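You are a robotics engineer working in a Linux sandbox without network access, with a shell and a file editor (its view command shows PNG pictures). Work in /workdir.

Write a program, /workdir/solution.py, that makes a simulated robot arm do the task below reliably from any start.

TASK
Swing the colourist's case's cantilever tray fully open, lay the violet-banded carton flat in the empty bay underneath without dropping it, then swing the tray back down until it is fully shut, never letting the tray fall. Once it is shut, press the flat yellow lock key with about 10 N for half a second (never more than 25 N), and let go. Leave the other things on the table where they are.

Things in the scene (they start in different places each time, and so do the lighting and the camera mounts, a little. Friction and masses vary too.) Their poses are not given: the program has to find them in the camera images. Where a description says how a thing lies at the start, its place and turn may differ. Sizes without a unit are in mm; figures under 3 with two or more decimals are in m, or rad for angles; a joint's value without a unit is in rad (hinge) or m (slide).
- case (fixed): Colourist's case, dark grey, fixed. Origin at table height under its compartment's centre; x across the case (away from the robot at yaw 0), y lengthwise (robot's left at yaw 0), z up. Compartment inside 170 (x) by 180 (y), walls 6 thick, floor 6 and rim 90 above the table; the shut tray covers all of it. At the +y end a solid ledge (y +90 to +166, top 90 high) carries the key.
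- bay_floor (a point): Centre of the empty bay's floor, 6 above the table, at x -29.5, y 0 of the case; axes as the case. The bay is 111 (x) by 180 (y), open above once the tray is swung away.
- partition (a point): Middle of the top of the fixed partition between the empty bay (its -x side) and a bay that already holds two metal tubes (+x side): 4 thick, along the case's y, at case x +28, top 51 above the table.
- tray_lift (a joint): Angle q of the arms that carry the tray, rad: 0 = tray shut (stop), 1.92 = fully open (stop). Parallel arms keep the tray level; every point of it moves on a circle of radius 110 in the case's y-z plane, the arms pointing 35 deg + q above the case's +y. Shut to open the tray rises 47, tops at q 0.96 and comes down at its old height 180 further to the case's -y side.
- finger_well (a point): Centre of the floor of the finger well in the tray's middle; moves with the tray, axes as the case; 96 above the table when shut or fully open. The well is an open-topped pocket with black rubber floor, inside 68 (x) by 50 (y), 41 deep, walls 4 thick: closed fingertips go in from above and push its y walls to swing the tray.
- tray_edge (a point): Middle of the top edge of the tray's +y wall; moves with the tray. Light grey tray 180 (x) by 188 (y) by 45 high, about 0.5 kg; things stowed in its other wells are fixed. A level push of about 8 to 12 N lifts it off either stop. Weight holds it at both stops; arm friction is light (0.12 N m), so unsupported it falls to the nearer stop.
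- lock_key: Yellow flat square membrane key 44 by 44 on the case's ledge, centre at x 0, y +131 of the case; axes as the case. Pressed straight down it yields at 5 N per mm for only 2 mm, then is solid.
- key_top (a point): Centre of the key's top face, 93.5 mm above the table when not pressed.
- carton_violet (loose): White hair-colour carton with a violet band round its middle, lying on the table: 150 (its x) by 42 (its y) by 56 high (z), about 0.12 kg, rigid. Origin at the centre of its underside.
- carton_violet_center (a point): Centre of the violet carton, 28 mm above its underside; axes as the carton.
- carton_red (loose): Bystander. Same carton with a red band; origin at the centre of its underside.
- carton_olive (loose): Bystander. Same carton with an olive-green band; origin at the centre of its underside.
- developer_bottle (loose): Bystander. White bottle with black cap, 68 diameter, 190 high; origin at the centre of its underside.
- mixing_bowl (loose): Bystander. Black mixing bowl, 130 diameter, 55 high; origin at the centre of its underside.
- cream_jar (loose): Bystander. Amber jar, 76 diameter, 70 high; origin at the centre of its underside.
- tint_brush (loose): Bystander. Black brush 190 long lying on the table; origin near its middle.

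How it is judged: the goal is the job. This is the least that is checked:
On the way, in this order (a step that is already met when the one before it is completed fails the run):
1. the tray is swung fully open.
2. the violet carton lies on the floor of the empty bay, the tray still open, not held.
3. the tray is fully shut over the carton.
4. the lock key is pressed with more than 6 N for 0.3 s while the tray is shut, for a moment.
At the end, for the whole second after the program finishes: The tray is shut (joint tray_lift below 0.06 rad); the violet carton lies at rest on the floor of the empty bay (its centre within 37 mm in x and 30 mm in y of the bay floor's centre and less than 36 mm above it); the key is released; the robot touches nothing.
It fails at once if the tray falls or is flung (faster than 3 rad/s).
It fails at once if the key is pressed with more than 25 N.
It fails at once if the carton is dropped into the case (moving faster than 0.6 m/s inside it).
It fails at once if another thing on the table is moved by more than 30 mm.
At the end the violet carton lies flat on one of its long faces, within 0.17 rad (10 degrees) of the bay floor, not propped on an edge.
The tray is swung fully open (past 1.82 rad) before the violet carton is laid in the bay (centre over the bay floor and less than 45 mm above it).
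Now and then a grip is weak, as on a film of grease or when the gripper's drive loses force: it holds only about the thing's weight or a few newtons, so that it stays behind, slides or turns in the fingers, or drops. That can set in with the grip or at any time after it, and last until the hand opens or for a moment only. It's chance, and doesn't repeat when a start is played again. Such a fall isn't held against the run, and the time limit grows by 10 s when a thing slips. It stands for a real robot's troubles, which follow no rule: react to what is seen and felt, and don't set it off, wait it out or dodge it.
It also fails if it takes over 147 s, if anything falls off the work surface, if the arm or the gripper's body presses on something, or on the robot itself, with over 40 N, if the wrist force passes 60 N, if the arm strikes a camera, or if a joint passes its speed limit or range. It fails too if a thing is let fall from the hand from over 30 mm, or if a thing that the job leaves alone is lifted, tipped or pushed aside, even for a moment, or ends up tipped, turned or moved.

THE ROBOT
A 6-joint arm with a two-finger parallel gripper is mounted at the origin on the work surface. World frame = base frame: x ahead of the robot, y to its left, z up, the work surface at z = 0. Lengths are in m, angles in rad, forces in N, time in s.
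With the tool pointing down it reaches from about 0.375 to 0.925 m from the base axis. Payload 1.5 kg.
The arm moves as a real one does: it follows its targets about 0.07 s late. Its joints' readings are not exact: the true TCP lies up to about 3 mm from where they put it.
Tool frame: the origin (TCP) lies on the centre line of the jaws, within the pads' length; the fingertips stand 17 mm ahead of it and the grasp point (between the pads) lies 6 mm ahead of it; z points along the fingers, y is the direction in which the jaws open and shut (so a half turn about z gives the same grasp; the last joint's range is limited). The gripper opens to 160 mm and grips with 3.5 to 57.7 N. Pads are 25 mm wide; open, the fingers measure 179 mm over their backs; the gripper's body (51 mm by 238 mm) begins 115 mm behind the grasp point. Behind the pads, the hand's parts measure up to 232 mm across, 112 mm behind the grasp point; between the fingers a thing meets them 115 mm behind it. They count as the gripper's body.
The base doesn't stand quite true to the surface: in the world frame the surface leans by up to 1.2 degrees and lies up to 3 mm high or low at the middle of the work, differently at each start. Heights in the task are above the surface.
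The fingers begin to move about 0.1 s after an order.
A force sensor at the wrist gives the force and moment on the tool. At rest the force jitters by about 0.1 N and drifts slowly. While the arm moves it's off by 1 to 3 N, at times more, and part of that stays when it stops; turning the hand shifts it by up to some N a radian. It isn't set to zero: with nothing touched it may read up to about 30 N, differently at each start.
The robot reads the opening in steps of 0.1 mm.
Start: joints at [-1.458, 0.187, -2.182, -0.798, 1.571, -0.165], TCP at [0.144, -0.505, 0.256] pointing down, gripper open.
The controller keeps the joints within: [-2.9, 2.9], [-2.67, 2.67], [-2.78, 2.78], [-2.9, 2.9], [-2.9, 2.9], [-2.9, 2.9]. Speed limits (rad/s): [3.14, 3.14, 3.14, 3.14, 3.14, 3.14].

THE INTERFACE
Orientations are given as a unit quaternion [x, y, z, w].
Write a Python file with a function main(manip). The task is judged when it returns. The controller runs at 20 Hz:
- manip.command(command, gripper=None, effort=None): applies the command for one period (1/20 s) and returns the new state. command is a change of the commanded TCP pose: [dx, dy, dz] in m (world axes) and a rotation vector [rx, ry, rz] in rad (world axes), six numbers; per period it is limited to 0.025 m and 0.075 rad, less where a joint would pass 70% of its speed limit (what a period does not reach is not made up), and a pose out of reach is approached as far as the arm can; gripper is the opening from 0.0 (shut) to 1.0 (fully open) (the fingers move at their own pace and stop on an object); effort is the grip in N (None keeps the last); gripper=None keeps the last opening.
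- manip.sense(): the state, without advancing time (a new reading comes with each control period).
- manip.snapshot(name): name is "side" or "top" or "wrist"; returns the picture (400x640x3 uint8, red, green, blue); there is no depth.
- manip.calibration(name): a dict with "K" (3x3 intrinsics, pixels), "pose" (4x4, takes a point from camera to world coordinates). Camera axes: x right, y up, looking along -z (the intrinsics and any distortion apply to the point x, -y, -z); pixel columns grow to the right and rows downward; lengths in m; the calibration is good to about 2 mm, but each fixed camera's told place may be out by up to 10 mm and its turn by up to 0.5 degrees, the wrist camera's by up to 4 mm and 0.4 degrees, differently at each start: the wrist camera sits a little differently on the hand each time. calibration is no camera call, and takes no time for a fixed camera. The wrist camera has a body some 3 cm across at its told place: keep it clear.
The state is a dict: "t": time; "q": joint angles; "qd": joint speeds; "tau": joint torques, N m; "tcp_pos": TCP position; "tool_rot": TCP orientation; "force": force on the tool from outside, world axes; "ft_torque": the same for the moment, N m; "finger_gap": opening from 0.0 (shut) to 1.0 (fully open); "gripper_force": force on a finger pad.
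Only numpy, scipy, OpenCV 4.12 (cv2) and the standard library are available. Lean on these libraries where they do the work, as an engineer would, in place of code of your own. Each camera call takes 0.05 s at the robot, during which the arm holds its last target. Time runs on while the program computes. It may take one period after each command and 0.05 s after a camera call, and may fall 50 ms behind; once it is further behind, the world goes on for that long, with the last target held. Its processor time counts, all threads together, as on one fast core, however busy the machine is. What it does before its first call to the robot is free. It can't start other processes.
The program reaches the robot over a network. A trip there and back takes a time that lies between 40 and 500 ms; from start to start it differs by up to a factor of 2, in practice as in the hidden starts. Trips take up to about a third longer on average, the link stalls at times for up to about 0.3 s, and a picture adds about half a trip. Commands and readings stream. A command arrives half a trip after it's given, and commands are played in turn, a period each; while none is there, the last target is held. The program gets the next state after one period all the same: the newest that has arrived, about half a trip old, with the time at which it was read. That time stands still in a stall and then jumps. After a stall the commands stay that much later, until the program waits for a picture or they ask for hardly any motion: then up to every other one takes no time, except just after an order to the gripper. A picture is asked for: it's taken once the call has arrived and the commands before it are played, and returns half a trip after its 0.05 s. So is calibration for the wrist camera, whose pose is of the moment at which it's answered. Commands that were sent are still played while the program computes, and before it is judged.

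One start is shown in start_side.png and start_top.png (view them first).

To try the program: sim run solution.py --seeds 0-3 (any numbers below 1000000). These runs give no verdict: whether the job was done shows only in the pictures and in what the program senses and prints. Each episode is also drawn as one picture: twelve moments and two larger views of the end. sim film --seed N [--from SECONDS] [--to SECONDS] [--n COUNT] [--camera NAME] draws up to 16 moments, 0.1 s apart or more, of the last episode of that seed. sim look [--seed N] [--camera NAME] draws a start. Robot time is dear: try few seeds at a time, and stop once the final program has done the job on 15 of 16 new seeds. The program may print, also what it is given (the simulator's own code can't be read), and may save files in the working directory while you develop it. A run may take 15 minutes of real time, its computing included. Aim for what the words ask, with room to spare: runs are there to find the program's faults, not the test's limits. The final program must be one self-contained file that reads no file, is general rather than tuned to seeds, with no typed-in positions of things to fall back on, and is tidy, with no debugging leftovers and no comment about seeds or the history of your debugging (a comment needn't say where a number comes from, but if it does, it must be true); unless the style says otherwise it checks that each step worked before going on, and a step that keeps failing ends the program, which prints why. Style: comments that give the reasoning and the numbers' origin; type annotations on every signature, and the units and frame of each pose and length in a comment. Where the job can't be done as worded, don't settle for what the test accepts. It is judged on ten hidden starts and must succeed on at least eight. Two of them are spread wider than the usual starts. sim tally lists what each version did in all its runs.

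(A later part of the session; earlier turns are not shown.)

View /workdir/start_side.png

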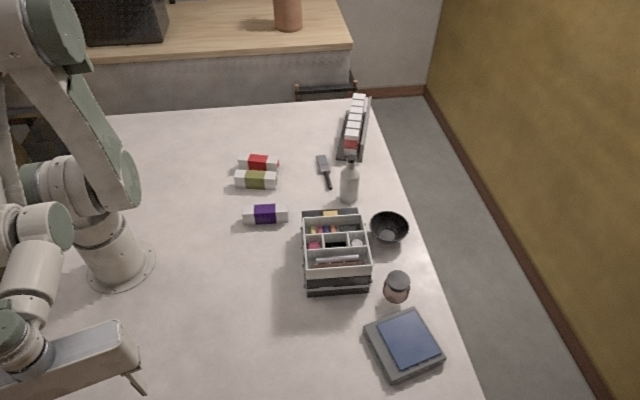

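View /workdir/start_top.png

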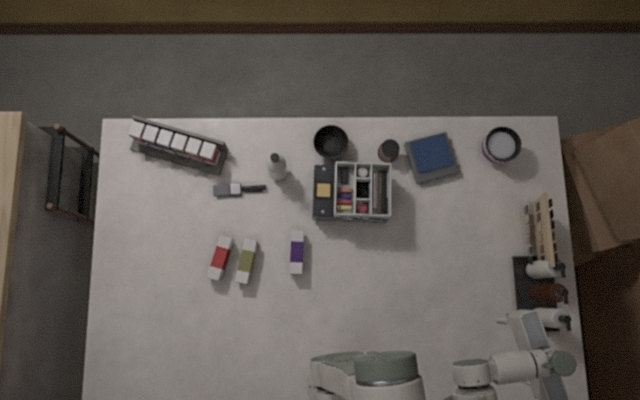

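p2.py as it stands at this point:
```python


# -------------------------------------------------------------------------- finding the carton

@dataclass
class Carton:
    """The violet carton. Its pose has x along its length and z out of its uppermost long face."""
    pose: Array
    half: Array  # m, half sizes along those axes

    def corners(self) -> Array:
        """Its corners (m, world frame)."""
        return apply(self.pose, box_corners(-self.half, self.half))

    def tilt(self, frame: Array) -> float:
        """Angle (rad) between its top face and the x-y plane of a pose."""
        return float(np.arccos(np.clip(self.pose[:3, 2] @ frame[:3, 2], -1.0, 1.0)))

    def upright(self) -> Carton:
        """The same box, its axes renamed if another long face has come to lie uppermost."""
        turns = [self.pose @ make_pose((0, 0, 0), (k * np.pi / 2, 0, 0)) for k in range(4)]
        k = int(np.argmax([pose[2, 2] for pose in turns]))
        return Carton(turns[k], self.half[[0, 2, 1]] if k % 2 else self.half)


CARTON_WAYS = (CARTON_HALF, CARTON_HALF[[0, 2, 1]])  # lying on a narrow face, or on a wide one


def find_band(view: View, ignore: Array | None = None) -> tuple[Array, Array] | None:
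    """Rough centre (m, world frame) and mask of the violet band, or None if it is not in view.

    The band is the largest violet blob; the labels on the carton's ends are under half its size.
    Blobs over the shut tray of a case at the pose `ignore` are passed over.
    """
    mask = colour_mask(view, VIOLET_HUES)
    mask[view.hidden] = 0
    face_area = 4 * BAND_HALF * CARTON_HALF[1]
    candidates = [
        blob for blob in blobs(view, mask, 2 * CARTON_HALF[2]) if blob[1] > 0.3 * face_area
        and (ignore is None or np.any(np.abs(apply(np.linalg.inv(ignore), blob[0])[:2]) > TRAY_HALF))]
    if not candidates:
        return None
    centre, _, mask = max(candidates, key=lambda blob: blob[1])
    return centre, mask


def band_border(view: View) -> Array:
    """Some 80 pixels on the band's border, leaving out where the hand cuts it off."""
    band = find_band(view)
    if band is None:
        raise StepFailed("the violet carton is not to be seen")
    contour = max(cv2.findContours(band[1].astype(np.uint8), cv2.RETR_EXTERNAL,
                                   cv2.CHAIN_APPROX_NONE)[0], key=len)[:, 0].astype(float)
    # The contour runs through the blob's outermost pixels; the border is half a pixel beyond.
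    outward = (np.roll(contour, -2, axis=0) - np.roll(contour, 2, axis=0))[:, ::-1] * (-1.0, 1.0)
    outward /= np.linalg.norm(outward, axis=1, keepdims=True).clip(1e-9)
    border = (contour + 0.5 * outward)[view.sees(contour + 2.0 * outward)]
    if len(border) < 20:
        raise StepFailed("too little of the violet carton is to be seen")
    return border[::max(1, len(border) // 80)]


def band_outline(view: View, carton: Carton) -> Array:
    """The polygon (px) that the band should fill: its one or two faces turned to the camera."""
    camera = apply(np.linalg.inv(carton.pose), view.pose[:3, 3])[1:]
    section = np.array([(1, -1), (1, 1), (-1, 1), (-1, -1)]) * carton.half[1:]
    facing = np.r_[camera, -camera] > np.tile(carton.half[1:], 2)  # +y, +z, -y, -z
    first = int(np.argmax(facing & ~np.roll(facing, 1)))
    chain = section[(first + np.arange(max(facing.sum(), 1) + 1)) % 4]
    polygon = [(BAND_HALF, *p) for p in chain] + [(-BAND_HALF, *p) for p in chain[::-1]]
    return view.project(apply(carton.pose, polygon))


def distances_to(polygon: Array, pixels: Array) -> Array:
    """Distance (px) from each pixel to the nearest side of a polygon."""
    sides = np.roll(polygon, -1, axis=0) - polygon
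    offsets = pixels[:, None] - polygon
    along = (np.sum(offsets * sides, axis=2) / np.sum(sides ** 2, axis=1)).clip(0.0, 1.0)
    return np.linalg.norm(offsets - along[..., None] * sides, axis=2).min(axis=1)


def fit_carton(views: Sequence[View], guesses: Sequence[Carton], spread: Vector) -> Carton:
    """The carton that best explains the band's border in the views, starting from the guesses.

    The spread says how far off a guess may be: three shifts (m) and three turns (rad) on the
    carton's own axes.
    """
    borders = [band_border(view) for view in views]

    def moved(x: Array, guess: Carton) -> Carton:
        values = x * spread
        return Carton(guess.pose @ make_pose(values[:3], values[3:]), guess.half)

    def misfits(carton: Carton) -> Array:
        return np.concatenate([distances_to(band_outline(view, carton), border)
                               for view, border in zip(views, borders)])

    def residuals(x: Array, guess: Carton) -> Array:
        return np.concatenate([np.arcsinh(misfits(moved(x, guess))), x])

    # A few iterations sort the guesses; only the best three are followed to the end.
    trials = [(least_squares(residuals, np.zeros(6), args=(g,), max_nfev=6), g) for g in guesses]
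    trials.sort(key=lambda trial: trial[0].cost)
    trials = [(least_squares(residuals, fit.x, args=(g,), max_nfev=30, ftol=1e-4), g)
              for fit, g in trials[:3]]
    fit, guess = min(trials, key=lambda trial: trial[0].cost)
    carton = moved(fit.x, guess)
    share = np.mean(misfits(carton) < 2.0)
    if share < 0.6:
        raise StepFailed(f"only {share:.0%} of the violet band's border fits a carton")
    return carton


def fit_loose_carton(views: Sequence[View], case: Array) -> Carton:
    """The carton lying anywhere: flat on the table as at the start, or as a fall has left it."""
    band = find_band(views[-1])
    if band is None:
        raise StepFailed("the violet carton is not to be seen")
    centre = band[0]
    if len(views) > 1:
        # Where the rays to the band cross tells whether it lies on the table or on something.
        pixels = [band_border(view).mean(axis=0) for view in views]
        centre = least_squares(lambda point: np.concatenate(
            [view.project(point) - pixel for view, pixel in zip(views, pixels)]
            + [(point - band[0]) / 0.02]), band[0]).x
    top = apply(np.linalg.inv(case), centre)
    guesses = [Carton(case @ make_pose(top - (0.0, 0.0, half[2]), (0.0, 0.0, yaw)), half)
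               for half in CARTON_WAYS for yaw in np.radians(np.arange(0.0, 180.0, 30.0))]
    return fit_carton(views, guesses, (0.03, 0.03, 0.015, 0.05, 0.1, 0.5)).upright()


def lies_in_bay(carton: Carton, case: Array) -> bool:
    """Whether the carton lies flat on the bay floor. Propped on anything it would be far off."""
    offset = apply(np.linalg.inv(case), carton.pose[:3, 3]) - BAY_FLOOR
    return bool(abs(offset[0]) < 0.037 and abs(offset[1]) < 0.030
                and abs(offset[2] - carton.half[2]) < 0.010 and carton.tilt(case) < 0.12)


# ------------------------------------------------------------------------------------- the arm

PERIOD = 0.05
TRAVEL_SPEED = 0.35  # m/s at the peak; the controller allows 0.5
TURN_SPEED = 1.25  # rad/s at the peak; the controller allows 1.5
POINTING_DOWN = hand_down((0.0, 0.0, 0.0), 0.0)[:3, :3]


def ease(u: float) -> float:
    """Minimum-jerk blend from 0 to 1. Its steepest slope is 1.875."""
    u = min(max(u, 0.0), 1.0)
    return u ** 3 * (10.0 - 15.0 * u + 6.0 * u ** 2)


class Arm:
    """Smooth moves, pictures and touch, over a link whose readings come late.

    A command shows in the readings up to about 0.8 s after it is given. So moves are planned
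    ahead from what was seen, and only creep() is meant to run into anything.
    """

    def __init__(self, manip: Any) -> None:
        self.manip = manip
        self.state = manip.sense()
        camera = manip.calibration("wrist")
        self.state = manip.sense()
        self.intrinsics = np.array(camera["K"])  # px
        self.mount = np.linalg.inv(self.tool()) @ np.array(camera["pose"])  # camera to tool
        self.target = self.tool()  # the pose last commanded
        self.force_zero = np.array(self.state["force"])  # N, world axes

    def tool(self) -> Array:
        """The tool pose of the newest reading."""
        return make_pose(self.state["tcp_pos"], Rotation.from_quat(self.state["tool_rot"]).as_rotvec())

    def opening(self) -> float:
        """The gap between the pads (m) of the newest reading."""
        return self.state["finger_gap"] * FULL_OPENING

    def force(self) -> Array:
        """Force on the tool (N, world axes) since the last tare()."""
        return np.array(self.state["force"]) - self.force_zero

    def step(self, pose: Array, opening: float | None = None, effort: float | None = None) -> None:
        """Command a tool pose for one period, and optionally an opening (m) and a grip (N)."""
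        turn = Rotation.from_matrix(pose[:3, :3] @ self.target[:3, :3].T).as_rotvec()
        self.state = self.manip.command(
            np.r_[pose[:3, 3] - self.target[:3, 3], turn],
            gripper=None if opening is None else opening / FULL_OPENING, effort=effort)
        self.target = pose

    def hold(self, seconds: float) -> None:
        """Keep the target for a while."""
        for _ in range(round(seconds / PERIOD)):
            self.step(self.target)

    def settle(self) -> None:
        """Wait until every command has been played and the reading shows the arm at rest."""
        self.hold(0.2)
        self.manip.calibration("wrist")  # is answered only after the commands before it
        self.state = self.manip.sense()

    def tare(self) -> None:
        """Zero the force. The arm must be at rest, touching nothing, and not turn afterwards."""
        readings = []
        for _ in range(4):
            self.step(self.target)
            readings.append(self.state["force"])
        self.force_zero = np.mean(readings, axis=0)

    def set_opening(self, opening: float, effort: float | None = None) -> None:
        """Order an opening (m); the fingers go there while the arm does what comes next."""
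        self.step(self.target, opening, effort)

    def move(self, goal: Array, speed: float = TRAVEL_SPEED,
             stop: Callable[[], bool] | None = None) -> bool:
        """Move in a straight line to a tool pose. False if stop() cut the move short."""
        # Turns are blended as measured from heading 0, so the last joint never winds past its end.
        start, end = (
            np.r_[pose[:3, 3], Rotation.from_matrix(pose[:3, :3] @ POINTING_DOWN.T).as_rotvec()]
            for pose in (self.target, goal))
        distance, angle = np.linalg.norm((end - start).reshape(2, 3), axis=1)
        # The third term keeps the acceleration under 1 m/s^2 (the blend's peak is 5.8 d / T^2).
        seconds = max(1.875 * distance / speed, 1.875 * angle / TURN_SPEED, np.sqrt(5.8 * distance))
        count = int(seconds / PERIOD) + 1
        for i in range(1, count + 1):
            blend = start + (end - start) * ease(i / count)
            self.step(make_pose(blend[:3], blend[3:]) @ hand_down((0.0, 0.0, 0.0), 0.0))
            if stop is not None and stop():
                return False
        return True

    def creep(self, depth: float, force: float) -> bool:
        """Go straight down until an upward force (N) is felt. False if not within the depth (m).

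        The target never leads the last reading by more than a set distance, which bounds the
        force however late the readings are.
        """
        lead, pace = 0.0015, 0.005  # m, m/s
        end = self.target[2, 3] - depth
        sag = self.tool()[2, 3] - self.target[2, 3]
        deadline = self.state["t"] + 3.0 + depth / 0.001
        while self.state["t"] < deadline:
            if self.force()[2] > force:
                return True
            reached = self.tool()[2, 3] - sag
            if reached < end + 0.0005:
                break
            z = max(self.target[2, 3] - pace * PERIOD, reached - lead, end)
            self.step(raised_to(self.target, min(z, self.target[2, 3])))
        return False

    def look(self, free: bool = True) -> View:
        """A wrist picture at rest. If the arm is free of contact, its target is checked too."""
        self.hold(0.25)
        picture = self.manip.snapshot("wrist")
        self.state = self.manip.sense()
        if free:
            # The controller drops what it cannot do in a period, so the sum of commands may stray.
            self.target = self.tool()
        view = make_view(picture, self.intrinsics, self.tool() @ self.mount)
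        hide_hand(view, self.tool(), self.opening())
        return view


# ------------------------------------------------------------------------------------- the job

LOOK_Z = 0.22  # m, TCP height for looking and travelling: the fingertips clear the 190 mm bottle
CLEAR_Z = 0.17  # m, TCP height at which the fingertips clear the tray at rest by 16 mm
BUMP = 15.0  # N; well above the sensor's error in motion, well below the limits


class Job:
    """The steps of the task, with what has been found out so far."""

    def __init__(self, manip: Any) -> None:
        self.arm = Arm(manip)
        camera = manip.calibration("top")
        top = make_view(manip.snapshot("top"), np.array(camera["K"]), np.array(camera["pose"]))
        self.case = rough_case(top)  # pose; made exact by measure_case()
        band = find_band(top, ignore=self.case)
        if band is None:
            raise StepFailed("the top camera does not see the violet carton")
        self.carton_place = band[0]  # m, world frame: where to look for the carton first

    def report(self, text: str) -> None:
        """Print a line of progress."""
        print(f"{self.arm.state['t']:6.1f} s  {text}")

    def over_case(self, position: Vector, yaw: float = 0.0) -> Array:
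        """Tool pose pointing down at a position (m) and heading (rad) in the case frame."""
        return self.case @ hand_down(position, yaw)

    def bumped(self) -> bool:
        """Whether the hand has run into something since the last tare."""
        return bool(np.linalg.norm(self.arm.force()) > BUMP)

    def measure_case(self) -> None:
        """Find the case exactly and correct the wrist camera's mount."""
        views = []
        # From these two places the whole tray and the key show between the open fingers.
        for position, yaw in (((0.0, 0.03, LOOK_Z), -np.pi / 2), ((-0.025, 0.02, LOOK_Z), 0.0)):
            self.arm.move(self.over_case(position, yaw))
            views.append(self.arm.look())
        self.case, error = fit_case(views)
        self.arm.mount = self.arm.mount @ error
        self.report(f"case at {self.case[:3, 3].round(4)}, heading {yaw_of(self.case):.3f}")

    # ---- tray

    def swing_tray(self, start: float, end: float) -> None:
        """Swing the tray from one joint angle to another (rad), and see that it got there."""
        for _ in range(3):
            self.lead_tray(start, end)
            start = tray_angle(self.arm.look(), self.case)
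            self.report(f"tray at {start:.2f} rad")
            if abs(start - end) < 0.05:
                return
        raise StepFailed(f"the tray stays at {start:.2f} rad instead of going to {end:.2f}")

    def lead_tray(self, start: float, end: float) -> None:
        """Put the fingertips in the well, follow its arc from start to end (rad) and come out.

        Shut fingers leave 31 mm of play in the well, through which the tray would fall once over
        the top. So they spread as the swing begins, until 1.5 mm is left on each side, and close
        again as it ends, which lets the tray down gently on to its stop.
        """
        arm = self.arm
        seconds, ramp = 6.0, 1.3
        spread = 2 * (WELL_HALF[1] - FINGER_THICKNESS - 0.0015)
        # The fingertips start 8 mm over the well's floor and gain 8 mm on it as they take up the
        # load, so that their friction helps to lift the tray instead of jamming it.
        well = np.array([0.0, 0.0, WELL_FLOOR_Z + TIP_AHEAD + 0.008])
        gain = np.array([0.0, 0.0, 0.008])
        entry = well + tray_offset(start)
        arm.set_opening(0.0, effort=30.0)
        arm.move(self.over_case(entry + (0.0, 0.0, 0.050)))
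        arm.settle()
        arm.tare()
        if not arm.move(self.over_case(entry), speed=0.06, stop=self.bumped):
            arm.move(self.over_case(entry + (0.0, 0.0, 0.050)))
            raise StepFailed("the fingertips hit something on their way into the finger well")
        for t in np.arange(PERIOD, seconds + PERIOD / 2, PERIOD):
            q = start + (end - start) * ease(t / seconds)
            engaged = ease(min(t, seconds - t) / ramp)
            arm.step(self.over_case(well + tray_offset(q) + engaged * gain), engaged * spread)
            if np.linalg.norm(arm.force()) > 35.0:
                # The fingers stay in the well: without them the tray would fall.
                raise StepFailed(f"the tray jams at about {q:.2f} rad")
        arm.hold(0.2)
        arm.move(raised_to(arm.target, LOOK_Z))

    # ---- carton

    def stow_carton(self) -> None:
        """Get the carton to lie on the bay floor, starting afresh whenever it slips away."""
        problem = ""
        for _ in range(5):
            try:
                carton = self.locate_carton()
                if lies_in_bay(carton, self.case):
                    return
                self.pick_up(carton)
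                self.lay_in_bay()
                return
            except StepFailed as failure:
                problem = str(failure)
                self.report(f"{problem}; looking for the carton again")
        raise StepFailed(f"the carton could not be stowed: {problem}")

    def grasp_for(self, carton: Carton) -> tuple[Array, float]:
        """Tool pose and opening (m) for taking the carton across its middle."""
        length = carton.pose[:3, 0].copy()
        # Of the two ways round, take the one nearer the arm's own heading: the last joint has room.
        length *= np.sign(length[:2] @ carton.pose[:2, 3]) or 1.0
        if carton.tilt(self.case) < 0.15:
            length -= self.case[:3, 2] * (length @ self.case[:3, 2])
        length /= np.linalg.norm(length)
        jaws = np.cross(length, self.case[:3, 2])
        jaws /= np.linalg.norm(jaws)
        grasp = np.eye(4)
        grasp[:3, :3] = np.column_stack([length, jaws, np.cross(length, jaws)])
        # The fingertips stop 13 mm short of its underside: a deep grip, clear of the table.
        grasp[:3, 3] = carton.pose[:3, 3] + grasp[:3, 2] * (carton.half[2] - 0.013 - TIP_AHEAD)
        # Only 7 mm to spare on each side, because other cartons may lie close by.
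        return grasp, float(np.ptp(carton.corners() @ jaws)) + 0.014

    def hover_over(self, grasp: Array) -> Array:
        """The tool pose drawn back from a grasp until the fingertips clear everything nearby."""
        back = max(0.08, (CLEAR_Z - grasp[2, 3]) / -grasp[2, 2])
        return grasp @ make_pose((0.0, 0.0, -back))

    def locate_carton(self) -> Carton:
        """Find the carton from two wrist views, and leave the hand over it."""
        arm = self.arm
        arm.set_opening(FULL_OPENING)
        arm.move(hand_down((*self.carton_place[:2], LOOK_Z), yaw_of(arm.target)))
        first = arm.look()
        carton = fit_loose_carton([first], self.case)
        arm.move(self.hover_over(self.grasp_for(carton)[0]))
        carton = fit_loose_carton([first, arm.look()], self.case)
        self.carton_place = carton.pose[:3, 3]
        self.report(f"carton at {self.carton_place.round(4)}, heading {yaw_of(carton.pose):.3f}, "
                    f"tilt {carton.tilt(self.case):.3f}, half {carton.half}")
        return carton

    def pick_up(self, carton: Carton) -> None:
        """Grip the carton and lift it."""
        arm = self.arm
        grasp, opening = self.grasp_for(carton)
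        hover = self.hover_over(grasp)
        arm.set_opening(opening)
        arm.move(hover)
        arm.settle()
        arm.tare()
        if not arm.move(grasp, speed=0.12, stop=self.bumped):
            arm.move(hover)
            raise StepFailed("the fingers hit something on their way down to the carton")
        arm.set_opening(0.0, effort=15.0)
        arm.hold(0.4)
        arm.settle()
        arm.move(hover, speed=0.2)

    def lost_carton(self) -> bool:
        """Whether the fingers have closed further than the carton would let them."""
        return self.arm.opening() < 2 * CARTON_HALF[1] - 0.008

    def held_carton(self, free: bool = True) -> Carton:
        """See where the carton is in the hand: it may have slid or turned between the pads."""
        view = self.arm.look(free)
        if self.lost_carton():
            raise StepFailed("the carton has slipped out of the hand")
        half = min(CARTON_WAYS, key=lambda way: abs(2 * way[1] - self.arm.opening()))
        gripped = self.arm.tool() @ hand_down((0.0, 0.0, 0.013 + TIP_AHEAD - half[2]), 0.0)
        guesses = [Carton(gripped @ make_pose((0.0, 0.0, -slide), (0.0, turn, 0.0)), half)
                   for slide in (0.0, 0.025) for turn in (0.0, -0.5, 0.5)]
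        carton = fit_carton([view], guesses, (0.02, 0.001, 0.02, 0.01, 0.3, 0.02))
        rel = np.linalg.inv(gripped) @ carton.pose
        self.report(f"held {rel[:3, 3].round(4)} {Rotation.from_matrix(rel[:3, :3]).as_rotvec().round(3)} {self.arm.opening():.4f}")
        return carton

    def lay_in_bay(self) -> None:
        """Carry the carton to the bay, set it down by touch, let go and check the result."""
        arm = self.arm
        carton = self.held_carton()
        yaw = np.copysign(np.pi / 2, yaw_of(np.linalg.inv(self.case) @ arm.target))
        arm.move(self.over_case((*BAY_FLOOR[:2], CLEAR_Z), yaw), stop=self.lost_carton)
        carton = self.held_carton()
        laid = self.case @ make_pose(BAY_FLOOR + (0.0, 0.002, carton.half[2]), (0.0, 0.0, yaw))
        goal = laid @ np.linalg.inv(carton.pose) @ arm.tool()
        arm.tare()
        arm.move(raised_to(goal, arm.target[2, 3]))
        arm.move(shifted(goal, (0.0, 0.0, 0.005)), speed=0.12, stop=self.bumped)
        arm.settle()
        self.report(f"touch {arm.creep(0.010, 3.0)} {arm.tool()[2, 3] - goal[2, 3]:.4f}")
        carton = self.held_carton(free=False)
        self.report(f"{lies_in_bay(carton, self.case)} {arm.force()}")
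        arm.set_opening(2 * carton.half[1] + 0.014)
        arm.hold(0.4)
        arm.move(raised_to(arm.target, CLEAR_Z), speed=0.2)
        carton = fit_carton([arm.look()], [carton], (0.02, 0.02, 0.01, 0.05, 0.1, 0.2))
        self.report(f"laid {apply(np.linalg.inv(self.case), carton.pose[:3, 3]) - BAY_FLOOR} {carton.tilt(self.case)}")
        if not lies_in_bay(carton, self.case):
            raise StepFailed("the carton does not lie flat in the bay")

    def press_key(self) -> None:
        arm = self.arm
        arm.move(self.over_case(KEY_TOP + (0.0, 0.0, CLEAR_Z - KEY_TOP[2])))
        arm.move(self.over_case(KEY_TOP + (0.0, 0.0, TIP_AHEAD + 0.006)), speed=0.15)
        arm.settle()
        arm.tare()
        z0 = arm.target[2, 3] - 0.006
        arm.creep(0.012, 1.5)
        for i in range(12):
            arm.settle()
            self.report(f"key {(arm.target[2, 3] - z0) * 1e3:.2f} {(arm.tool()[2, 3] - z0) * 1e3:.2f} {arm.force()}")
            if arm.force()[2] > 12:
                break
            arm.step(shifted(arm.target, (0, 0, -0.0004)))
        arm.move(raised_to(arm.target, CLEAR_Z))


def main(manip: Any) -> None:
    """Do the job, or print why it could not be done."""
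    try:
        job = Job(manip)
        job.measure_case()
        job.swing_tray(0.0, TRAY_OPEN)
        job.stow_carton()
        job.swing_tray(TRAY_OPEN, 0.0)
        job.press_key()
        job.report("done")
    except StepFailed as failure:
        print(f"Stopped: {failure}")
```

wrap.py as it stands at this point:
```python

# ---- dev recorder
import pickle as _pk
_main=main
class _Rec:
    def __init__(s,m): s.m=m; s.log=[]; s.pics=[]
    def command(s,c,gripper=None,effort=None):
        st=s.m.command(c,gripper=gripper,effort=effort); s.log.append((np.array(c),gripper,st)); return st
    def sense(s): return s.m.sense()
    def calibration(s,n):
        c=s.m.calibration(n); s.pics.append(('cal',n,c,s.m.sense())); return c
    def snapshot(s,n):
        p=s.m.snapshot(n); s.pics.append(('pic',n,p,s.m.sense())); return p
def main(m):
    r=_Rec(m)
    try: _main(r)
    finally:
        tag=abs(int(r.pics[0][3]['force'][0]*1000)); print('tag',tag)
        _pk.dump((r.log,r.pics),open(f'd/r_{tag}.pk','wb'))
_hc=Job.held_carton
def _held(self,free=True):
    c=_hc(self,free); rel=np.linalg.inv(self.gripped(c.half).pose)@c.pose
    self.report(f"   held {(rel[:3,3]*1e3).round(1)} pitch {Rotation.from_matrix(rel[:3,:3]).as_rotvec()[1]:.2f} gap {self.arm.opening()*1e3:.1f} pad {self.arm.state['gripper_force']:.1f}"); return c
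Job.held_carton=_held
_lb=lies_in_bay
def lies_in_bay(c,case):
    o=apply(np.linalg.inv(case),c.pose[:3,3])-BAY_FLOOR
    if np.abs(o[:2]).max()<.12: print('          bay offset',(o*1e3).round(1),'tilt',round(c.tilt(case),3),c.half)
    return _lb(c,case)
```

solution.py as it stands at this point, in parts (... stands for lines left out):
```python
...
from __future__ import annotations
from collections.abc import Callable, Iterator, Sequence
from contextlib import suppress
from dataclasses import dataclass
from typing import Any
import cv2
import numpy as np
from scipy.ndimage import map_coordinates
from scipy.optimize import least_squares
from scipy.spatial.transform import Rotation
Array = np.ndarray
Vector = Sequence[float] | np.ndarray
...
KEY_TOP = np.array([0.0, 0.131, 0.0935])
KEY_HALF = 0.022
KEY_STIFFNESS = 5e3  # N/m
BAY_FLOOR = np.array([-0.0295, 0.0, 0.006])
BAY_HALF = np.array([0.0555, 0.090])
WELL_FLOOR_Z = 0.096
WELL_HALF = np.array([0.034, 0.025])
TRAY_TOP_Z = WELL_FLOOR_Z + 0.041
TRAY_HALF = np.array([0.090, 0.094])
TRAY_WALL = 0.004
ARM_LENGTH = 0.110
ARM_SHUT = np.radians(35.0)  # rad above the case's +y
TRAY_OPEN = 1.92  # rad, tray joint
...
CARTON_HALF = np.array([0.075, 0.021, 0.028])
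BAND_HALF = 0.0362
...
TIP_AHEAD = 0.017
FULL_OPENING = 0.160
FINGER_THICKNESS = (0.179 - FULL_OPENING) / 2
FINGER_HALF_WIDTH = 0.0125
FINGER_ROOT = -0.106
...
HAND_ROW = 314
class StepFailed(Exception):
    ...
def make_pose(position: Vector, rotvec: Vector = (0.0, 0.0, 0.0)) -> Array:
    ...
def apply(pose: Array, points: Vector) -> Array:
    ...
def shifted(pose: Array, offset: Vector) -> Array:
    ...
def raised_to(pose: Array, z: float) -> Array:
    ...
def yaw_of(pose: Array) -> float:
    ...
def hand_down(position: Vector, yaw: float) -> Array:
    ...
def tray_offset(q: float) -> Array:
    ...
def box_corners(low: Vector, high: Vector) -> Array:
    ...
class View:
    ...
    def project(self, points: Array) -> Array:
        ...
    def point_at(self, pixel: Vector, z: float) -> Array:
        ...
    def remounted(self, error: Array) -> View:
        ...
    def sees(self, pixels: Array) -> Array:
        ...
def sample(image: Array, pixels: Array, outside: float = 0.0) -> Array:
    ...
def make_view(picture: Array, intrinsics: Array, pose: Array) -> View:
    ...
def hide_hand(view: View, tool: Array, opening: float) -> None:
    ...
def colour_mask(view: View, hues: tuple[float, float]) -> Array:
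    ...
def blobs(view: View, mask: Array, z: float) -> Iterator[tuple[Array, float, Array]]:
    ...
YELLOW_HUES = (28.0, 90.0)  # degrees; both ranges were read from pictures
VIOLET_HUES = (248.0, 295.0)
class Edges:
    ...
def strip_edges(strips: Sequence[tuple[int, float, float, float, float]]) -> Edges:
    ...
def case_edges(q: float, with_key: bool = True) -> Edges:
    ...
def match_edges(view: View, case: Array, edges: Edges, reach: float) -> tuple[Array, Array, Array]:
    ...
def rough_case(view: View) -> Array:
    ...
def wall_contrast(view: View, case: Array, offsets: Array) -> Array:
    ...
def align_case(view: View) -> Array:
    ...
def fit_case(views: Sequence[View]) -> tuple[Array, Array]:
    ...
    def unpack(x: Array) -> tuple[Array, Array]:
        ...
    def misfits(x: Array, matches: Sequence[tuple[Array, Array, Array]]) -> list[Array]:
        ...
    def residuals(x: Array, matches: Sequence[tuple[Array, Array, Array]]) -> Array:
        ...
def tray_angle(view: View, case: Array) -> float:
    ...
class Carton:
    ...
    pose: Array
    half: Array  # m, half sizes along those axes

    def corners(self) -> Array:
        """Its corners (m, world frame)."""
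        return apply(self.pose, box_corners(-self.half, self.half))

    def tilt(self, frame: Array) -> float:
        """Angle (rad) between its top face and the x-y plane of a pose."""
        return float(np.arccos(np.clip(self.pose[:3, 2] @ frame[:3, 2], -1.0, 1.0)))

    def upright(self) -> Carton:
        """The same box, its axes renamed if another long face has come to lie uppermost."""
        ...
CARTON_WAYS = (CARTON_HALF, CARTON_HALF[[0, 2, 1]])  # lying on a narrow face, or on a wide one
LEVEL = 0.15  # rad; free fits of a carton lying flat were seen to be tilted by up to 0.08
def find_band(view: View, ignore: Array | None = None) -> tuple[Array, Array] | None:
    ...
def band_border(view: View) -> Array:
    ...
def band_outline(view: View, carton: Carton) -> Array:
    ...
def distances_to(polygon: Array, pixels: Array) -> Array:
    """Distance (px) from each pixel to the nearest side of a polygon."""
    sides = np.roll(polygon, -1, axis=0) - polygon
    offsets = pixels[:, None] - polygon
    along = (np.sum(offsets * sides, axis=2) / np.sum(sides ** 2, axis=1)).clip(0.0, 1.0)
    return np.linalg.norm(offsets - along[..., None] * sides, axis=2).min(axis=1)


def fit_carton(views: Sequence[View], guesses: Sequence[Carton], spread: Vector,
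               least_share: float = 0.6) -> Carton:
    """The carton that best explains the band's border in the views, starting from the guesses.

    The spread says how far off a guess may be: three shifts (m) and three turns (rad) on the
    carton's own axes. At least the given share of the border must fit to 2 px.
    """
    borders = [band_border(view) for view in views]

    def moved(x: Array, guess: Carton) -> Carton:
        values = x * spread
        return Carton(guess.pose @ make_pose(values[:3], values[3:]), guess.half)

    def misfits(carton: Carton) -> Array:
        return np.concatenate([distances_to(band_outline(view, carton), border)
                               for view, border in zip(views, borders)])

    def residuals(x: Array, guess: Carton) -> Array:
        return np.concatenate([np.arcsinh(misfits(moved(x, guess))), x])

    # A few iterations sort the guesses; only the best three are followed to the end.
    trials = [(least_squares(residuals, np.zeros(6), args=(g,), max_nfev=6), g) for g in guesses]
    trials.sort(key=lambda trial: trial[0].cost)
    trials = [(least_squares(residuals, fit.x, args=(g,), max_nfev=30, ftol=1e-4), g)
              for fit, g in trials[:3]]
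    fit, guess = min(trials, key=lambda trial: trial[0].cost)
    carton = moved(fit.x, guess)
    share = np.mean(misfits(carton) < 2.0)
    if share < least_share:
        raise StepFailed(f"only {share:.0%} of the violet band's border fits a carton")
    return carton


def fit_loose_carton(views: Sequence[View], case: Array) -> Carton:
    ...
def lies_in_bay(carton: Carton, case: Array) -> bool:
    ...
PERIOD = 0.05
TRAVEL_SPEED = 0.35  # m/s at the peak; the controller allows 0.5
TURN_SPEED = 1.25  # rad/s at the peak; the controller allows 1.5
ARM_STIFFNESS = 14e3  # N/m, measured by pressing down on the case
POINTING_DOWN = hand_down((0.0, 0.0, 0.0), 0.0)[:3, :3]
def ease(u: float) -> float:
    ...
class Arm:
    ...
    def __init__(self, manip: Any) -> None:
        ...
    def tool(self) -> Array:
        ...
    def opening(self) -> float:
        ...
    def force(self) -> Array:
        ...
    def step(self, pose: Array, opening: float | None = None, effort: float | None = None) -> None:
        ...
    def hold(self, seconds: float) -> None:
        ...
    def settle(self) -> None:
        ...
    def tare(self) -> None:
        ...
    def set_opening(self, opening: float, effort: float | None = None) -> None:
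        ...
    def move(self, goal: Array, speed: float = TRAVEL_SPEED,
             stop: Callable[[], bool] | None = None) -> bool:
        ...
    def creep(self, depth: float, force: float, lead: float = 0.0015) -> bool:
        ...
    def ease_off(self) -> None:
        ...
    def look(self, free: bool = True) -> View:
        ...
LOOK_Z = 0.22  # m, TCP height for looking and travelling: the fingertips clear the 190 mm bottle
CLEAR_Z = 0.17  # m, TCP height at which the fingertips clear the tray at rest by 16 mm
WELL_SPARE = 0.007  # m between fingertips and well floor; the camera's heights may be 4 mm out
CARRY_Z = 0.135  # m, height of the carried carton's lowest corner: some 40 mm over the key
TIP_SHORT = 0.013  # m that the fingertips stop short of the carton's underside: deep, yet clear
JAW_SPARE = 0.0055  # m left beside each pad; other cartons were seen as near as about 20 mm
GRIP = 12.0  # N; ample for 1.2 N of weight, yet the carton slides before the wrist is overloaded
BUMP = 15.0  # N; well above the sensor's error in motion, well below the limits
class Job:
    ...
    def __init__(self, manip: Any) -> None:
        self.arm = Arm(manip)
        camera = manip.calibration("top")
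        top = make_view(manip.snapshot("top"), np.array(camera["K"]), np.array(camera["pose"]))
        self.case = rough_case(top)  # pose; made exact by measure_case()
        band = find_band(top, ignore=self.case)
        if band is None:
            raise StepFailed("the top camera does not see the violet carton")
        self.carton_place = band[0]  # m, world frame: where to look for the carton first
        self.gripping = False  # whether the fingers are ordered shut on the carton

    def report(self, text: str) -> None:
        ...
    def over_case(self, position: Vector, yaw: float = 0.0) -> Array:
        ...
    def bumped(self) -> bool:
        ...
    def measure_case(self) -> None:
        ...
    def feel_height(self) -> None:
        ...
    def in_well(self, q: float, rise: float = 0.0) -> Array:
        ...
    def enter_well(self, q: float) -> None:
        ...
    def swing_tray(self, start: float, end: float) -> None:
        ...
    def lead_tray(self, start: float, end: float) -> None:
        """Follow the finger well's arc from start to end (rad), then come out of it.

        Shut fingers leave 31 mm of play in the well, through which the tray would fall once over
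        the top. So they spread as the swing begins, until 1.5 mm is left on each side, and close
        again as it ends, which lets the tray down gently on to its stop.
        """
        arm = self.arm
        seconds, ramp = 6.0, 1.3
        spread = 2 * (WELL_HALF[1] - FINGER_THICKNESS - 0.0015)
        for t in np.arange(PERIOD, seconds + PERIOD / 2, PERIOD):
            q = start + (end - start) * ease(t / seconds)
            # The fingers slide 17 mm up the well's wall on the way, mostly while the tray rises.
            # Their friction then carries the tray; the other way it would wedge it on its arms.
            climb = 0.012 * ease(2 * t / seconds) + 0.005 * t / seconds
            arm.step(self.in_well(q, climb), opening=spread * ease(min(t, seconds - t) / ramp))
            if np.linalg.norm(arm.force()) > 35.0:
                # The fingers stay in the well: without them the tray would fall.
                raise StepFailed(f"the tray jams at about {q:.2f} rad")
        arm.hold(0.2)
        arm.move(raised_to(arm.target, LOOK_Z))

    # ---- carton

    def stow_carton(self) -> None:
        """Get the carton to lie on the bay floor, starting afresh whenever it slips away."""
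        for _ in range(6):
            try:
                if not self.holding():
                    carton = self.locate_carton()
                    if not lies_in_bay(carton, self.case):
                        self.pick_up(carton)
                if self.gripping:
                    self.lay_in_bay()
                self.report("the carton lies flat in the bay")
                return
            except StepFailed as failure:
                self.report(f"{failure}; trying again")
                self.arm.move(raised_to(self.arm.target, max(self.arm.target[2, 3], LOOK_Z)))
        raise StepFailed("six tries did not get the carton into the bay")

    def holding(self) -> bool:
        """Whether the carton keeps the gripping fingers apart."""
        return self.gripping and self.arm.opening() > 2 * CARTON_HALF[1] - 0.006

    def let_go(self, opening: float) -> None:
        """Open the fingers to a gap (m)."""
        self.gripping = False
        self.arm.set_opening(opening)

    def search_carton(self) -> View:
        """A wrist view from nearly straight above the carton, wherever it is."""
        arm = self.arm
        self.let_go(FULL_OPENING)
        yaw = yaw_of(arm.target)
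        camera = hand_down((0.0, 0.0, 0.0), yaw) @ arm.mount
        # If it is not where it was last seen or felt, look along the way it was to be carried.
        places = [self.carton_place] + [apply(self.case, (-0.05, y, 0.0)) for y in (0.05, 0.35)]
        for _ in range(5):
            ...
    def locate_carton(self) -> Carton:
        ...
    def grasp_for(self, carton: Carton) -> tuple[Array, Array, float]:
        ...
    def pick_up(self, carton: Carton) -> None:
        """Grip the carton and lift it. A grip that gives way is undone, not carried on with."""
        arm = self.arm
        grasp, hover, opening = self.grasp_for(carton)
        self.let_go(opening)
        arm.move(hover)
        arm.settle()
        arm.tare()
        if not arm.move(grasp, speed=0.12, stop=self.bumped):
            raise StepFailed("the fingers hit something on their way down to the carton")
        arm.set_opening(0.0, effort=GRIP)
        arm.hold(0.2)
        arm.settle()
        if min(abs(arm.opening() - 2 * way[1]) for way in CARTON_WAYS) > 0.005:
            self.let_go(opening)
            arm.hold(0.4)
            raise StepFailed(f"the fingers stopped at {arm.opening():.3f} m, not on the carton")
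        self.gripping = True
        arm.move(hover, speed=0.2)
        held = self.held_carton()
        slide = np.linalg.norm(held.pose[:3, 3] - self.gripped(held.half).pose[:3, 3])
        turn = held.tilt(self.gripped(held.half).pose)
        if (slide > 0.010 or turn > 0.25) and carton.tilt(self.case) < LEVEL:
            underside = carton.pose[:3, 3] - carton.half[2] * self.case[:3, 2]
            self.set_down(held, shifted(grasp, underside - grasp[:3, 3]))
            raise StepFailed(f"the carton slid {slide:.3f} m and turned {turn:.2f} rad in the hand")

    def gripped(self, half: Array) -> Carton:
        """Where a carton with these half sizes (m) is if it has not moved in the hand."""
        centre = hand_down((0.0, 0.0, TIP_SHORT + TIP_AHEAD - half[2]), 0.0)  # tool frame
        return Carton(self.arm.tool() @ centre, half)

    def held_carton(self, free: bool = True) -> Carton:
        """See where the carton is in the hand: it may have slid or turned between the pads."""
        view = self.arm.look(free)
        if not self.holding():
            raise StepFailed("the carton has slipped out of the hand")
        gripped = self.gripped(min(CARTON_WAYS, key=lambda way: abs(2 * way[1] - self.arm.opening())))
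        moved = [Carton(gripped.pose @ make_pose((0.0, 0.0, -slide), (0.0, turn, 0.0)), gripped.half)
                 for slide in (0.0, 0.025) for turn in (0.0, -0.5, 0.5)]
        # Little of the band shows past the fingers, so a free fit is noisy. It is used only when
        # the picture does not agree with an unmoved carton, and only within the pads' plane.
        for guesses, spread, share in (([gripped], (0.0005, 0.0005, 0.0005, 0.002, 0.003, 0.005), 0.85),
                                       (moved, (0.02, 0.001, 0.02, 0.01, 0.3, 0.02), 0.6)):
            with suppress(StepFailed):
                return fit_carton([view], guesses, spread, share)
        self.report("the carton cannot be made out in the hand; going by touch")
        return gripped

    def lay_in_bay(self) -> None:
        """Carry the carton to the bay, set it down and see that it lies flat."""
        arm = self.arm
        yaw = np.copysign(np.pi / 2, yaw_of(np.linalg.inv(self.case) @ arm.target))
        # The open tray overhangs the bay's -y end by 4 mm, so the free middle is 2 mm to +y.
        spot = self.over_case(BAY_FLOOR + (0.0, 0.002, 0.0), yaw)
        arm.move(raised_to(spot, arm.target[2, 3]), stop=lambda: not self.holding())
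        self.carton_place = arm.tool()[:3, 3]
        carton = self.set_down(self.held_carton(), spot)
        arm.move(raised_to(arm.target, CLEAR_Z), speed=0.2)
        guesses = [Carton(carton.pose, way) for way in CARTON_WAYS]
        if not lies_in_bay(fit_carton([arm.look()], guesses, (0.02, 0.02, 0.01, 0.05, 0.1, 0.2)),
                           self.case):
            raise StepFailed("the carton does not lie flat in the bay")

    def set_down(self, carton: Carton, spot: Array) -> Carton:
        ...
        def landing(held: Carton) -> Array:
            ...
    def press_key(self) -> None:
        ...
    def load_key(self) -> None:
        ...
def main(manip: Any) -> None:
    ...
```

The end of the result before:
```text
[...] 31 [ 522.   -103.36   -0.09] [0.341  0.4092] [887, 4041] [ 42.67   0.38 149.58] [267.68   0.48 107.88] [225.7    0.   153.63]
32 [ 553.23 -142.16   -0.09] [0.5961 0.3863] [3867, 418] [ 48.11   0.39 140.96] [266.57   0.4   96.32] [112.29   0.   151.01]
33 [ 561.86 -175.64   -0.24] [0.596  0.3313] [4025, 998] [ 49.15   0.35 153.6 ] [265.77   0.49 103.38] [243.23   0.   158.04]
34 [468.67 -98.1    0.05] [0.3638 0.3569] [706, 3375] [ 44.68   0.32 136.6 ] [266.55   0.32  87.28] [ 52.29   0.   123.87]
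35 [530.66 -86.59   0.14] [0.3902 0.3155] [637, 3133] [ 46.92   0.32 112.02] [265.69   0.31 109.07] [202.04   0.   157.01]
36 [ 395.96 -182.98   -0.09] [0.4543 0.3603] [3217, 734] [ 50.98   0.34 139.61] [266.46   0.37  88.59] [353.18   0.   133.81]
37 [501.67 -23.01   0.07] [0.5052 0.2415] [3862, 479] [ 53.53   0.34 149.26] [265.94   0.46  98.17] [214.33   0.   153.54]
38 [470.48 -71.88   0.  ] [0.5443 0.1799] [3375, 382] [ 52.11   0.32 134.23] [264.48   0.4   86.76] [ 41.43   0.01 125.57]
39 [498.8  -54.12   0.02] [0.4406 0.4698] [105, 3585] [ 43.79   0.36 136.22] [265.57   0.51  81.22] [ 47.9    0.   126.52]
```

```bash
cd /workdir; python3 - <<'E'
exec(open('ed.py').read())
rep('''def fit_carton(views: Sequence[View], guesses: Sequence[Carton], spread: Vector,
               least_share: float = 0.6) -> Carton:''','''def fit_carton(views: Sequence[View], guesses: Sequence[Carton], spread: Vector) -> Carton:''')
rep("    carton's own axes. At least the given share of the border must fit to 2 px.\n","    carton's own axes.\n")
rep("if share < least_share:","if share < 0.6:")
rep('''    def tilt(self''','''    def carried(self, frame: Array) -> Carton:
        """The carton with its pose taken from a frame to that frame's parent."""
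        return Carton(frame @ self.pose, self.half)

    def tilt(self''')
rep("        self.gripping = False  # whether the fingers are ordered shut on the carton\n","        self.grip: Carton | None = None  # the carton as gripped, tool frame; None once let go\n")
rep("if self.gripping:\n","if self.grip is not None:\n")
rep("return self.gripping and","return self.grip is not None and")
rep("        self.gripping = False\n","        self.grip = None\n")
span("        arm.hold(0.2)\n        arm.settle()\n        if min(abs(arm.opening()","    def lay_in_bay",'''        arm.hold(0.2)
        view = arm.look(free=False)
        half = min(CARTON_WAYS, key=lambda way: abs(2 * way[1] - arm.opening()))
        if abs(2 * half[1] - arm.opening()) > 0.005:
            problem = f"the fingers stopped at {arm.opening():.3f} m, not on the carton"
            self.let_go(opening)
            arm.hold(0.4)
            raise StepFailed(problem)
        # The picture refines where the carton is in the hand, so that later ones show any change.
        gripped = Carton(arm.tool() @ hand_down((0.0, 0.0, TIP_SHORT + TIP_AHEAD - half[2]), 0.0), half)
        with suppress(StepFailed):
            gripped = fit_carton([view], [gripped], (0.001, 0.001, 0.0005, 0.002, 0.003, 0.005))
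        self.grip = gripped.carried(np.linalg.inv(arm.tool()))
        arm.move(hover, speed=0.2)
        held = self.held_carton()
        unmoved = self.grip.carried(arm.tool()).pose
        slide, turn = np.linalg.norm(held.pose[:3, 3] - unmoved[:3, 3]), held.tilt(unmoved)
        if (slide > 0.008 or turn > 0.2) and carton.tilt(self.case) < LEVEL:
            underside = carton.pose[:3, 3] - carton.half[2] * self.case[:3, 2]
            self.set_down(held, shifted(grasp, underside - grasp[:3, 3]))
            raise StepFailed(f"the carton slid {slide:.3f} m and turned {turn:.2f} rad in the hand")

    def held_carton(self, free: bool = True) -> Carton:
        """See where the carton is in the hand: it may have slid or turned between the pads."""
        view = self.arm.look(free)
        if self.grip is None or not self.holding():
            raise StepFailed("the carton has slipped out of the hand")
        unmoved = self.grip.carried(self.arm.tool())
        try:
            if np.mean(distances_to(band_outline(view, unmoved), band_border(view)) < 2.0) > 0.8:
                return unmoved
            # Little of the band shows past the fingers, so this fit is good to some 5 mm only.
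            guesses = [Carton(unmoved.pose @ make_pose((0.0, 0.0, -slide), (0.0, turn, 0.0)), unmoved.half)
                       for slide in (0.0, 0.025) for turn in (0.0, -0.5, 0.5)]
            return fit_carton([view], guesses, (0.02, 0.001, 0.02, 0.01, 0.3, 0.02))
        except StepFailed as failure:
            self.report(f"{failure}; going by touch")
            return unmoved

''')
save()
w=open('wrap.py').read().replace("self.gripped(c.half).pose","self.grip.carried(self.arm.tool()).pose").replace("    self.report(f\"   held","    if np.abs(rel-np.eye(4)).max()>1e-6: self.report(f\"   held");open('wrap.py','w').write(w);save()
E
sim run dev.py --seeds 11,13,17,18,19,21
```

```text
seed 11: stopped at 40.61 s: the program stopped with an error, or used up its computing time (40.61 s, 1.41 s of it while the program computed)
  peaks (forces smoothed over 0.04 s; joint_speed as a share of its limit): {'wrist_N': 21.76, 'joint_speed': 0.41}
  printed:
    Traceback (most recent call last):
      File "/workdir/dev.py", line 1023, in main
        try: _main(r)
             ~~~~~^^^
      File "/workdir/dev.py", line 1001, in main
        job.stow_carton()
        ~~~~~~~~~~~~~~~^^
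      File "/workdir/dev.py", line 778, in stow_carton
        self.pick_up(carton)
        ~~~~~~~~~~~~^^^^^^^^
      File "/workdir/dev.py", line 868, in pick_up
        slide, turn = np.linalg.norm(held.pose[:3, 3] - unmoved[:3, 3]), held.tilt(unmoved)
                                     ^^^^^^^^^
    AttributeError: 'NoneType' object has no attribute 'pose'
       9.0 s  case at [ 0.5043 -0.0124 -0.0031], heading -0.180
      16.7 s  heights corrected by -0.0001 m
      24.6 s  tray at 1.94 rad
      33.3 s  carton at [0.382 0.343 0.021], tilted 0.00 rad
    tag 9902
seed 13: stopped at 38.42 s: the program stopped with an error, or used up its computing time (38.42 s, 1.28 s of it while the program computed)
  peaks (forces smoothed over 0.04 s; joint_speed as a share of its limit): {'wrist_N': 17.5, 'joint_speed': 0.41}
  printed:
    Traceback (most recent call last):
      File "/workdir/dev.py", line 1023, in main
        try: _main(r)
             ~~~~~^^^
      File "/workdir/dev.py", line 1001, in main
        job.stow_carton()
        ~~~~~~~~~~~~~~~^^
      File "/workdir/dev.py", line 778, in stow_carton
        self.pick_up(carton)
        ~~~~~~~~~~~~^^^^^^^^
      File "/workdir/dev.py", line 868, in pick_up
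        slide, turn = np.linalg.norm(held.pose[:3, 3] - unmoved[:3, 3]), held.tilt(unmoved)
                                     ^^^^^^^^^
    AttributeError: 'NoneType' object has no attribute 'pose'
       9.1 s  case at [ 0.474  -0.0495  0.0029], heading -0.086
      17.5 s  heights corrected by -0.0019 m
      25.5 s  tray at 1.93 rad
      31.1 s  carton at [0.438 0.276 0.03 ], tilted 0.00 rad
    tag 2900
seed 17: stopped at 39.63 s: the program stopped with an error, or used up its computing time (39.63 s, 1.33 s of it while the program computed)
  peaks (forces smoothed over 0.04 s; joint_speed as a share of its limit): {'wrist_N': 16.16, 'joint_speed': 0.41}
  printed:
    Traceback (most recent call last):
      File "/workdir/dev.py", line 1023, in main
        try: _main(r)
             ~~~~~^^^
      File "/workdir/dev.py", line 1001, in main
        job.stow_carton()
        ~~~~~~~~~~~~~~~^^
      File "/workdir/dev.py", line 778, in stow_carton
        self.pick_up(carton)
        ~~~~~~~~~~~~^^^^^^^^
      File "/workdir/dev.py", line 868, in pick_up
        slide, turn = np.linalg.norm(held.pose[:3, 3] - unmoved[:3, 3]), held.tilt(unmoved)
                                     ^^^^^^^^^
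    AttributeError: 'NoneType' object has no attribute 'pose'
       9.1 s  case at [ 0.5489 -0.0289  0.0019], heading -0.109
      18.0 s  heights corrected by -0.0030 m
      26.0 s  tray at 1.93 rad
      32.5 s  carton at [0.372 0.398 0.033], tilted 0.00 rad
    tag 16589
seed 18: stopped at 37.96 s: the program stopped with an error, or used up its computing time (37.96 s, 1.18 s of it while the program computed)
  peaks (forces smoothed over 0.04 s; joint_speed as a share of its limit): {'wrist_N': 18.22, 'joint_speed': 0.41}
  printed:
    Traceback (most recent call last):
      File "/workdir/dev.py", line 1023, in main
        try: _main(r)
             ~~~~~^^^
      File "/workdir/dev.py", line 1001, in main
        job.stow_carton()
        ~~~~~~~~~~~~~~~^^
      File "/workdir/dev.py", line 778, in stow_carton
        self.pick_up(carton)
        ~~~~~~~~~~~~^^^^^^^^
      File "/workdir/dev.py", line 868, in pick_up
        slide, turn = np.linalg.norm(held.pose[:3, 3] - unmoved[:3, 3]), held.tilt(unmoved)
                                     ^^^^^^^^^
    AttributeError: 'NoneType' object has no attribute 'pose'
       8.5 s  case at [ 0.478  -0.1152  0.0019], heading 0.021
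      17.4 s  heights corrected by -0.0030 m
      25.3 s  tray at 1.93 rad
      30.8 s  carton at [0.436 0.129 0.027], tilted 0.00 rad
    tag 7192
seed 19: stopped at 38.40 s: the program stopped with an error, or used up its computing time (38.4 s, 1.53 s of it while the program computed)
  peaks (forces smoothed over 0.04 s; joint_speed as a share of its limit): {'wrist_N': 18.68, 'joint_speed': 0.41}
  printed:
    Traceback (most recent call last):
      File "/workdir/dev.py", line 1023, in main
        try: _main(r)
             ~~~~~^^^
      File "/workdir/dev.py", line 1001, in main
        job.stow_carton()
        ~~~~~~~~~~~~~~~^^
      File "/workdir/dev.py", line 778, in stow_carton
        self.pick_up(carton)
        ~~~~~~~~~~~~^^^^^^^^
      File "/workdir/dev.py", line 868, in pick_up
        slide, turn = np.linalg.norm(held.pose[:3, 3] - unmoved[:3, 3]), held.tilt(unmoved)
                                     ^^^^^^^^^
    AttributeError: 'NoneType' object has no attribute 'pose'
       8.9 s  case at [ 0.5528 -0.0494 -0.0011], heading 0.195
      17.1 s  heights corrected by -0.0011 m
      24.9 s  tray at 1.93 rad
      31.2 s  carton at [0.461 0.226 0.028], tilted 0.00 rad
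    tag 5156
seed 21: stopped at 37.15 s: the program stopped with an error, or used up its computing time (37.15 s, 1.34 s of it while the program computed)
  peaks (forces smoothed over 0.04 s; joint_speed as a share of its limit): {'wrist_N': 14.96, 'joint_speed': 0.4}
  printed:
    Traceback (most recent call last):
      File "/workdir/dev.py", line 1023, in main
        try: _main(r)
             ~~~~~^^^
      File "/workdir/dev.py", line 1001, in main
        job.stow_carton()
        ~~~~~~~~~~~~~~~^^
      File "/workdir/dev.py", line 778, in stow_carton
        self.pick_up(carton)
        ~~~~~~~~~~~~^^^^^^^^
      File "/workdir/dev.py", line 868, in pick_up
        slide, turn = np.linalg.norm(held.pose[:3, 3] - unmoved[:3, 3]), held.tilt(unmoved)
                                     ^^^^^^^^^
    AttributeError: 'NoneType' object has no attribute 'pose'
       8.7 s  case at [ 0.6094 -0.0797  0.0039], heading -0.153
      16.3 s  heights corrected by -0.0008 m
      24.1 s  tray at 1.93 rad
      30.3 s  carton at [0.405 0.34  0.029], tilted 0.00 rad
    tag 7966
seed 11 drawn, picture: /workdir/pics/film_18_11.png
seed 13 drawn, picture: /workdir/pics/film_18_13.png
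seed 17 drawn, picture: /workdir/pics/film_18_17.png
seed 18 drawn, picture: /workdir/pics/film_18_18.png
seed 19 drawn, picture: /workdir/pics/film_18_19.png
seed 21 drawn, picture: /workdir/pics/film_18_21.png
6 run
```

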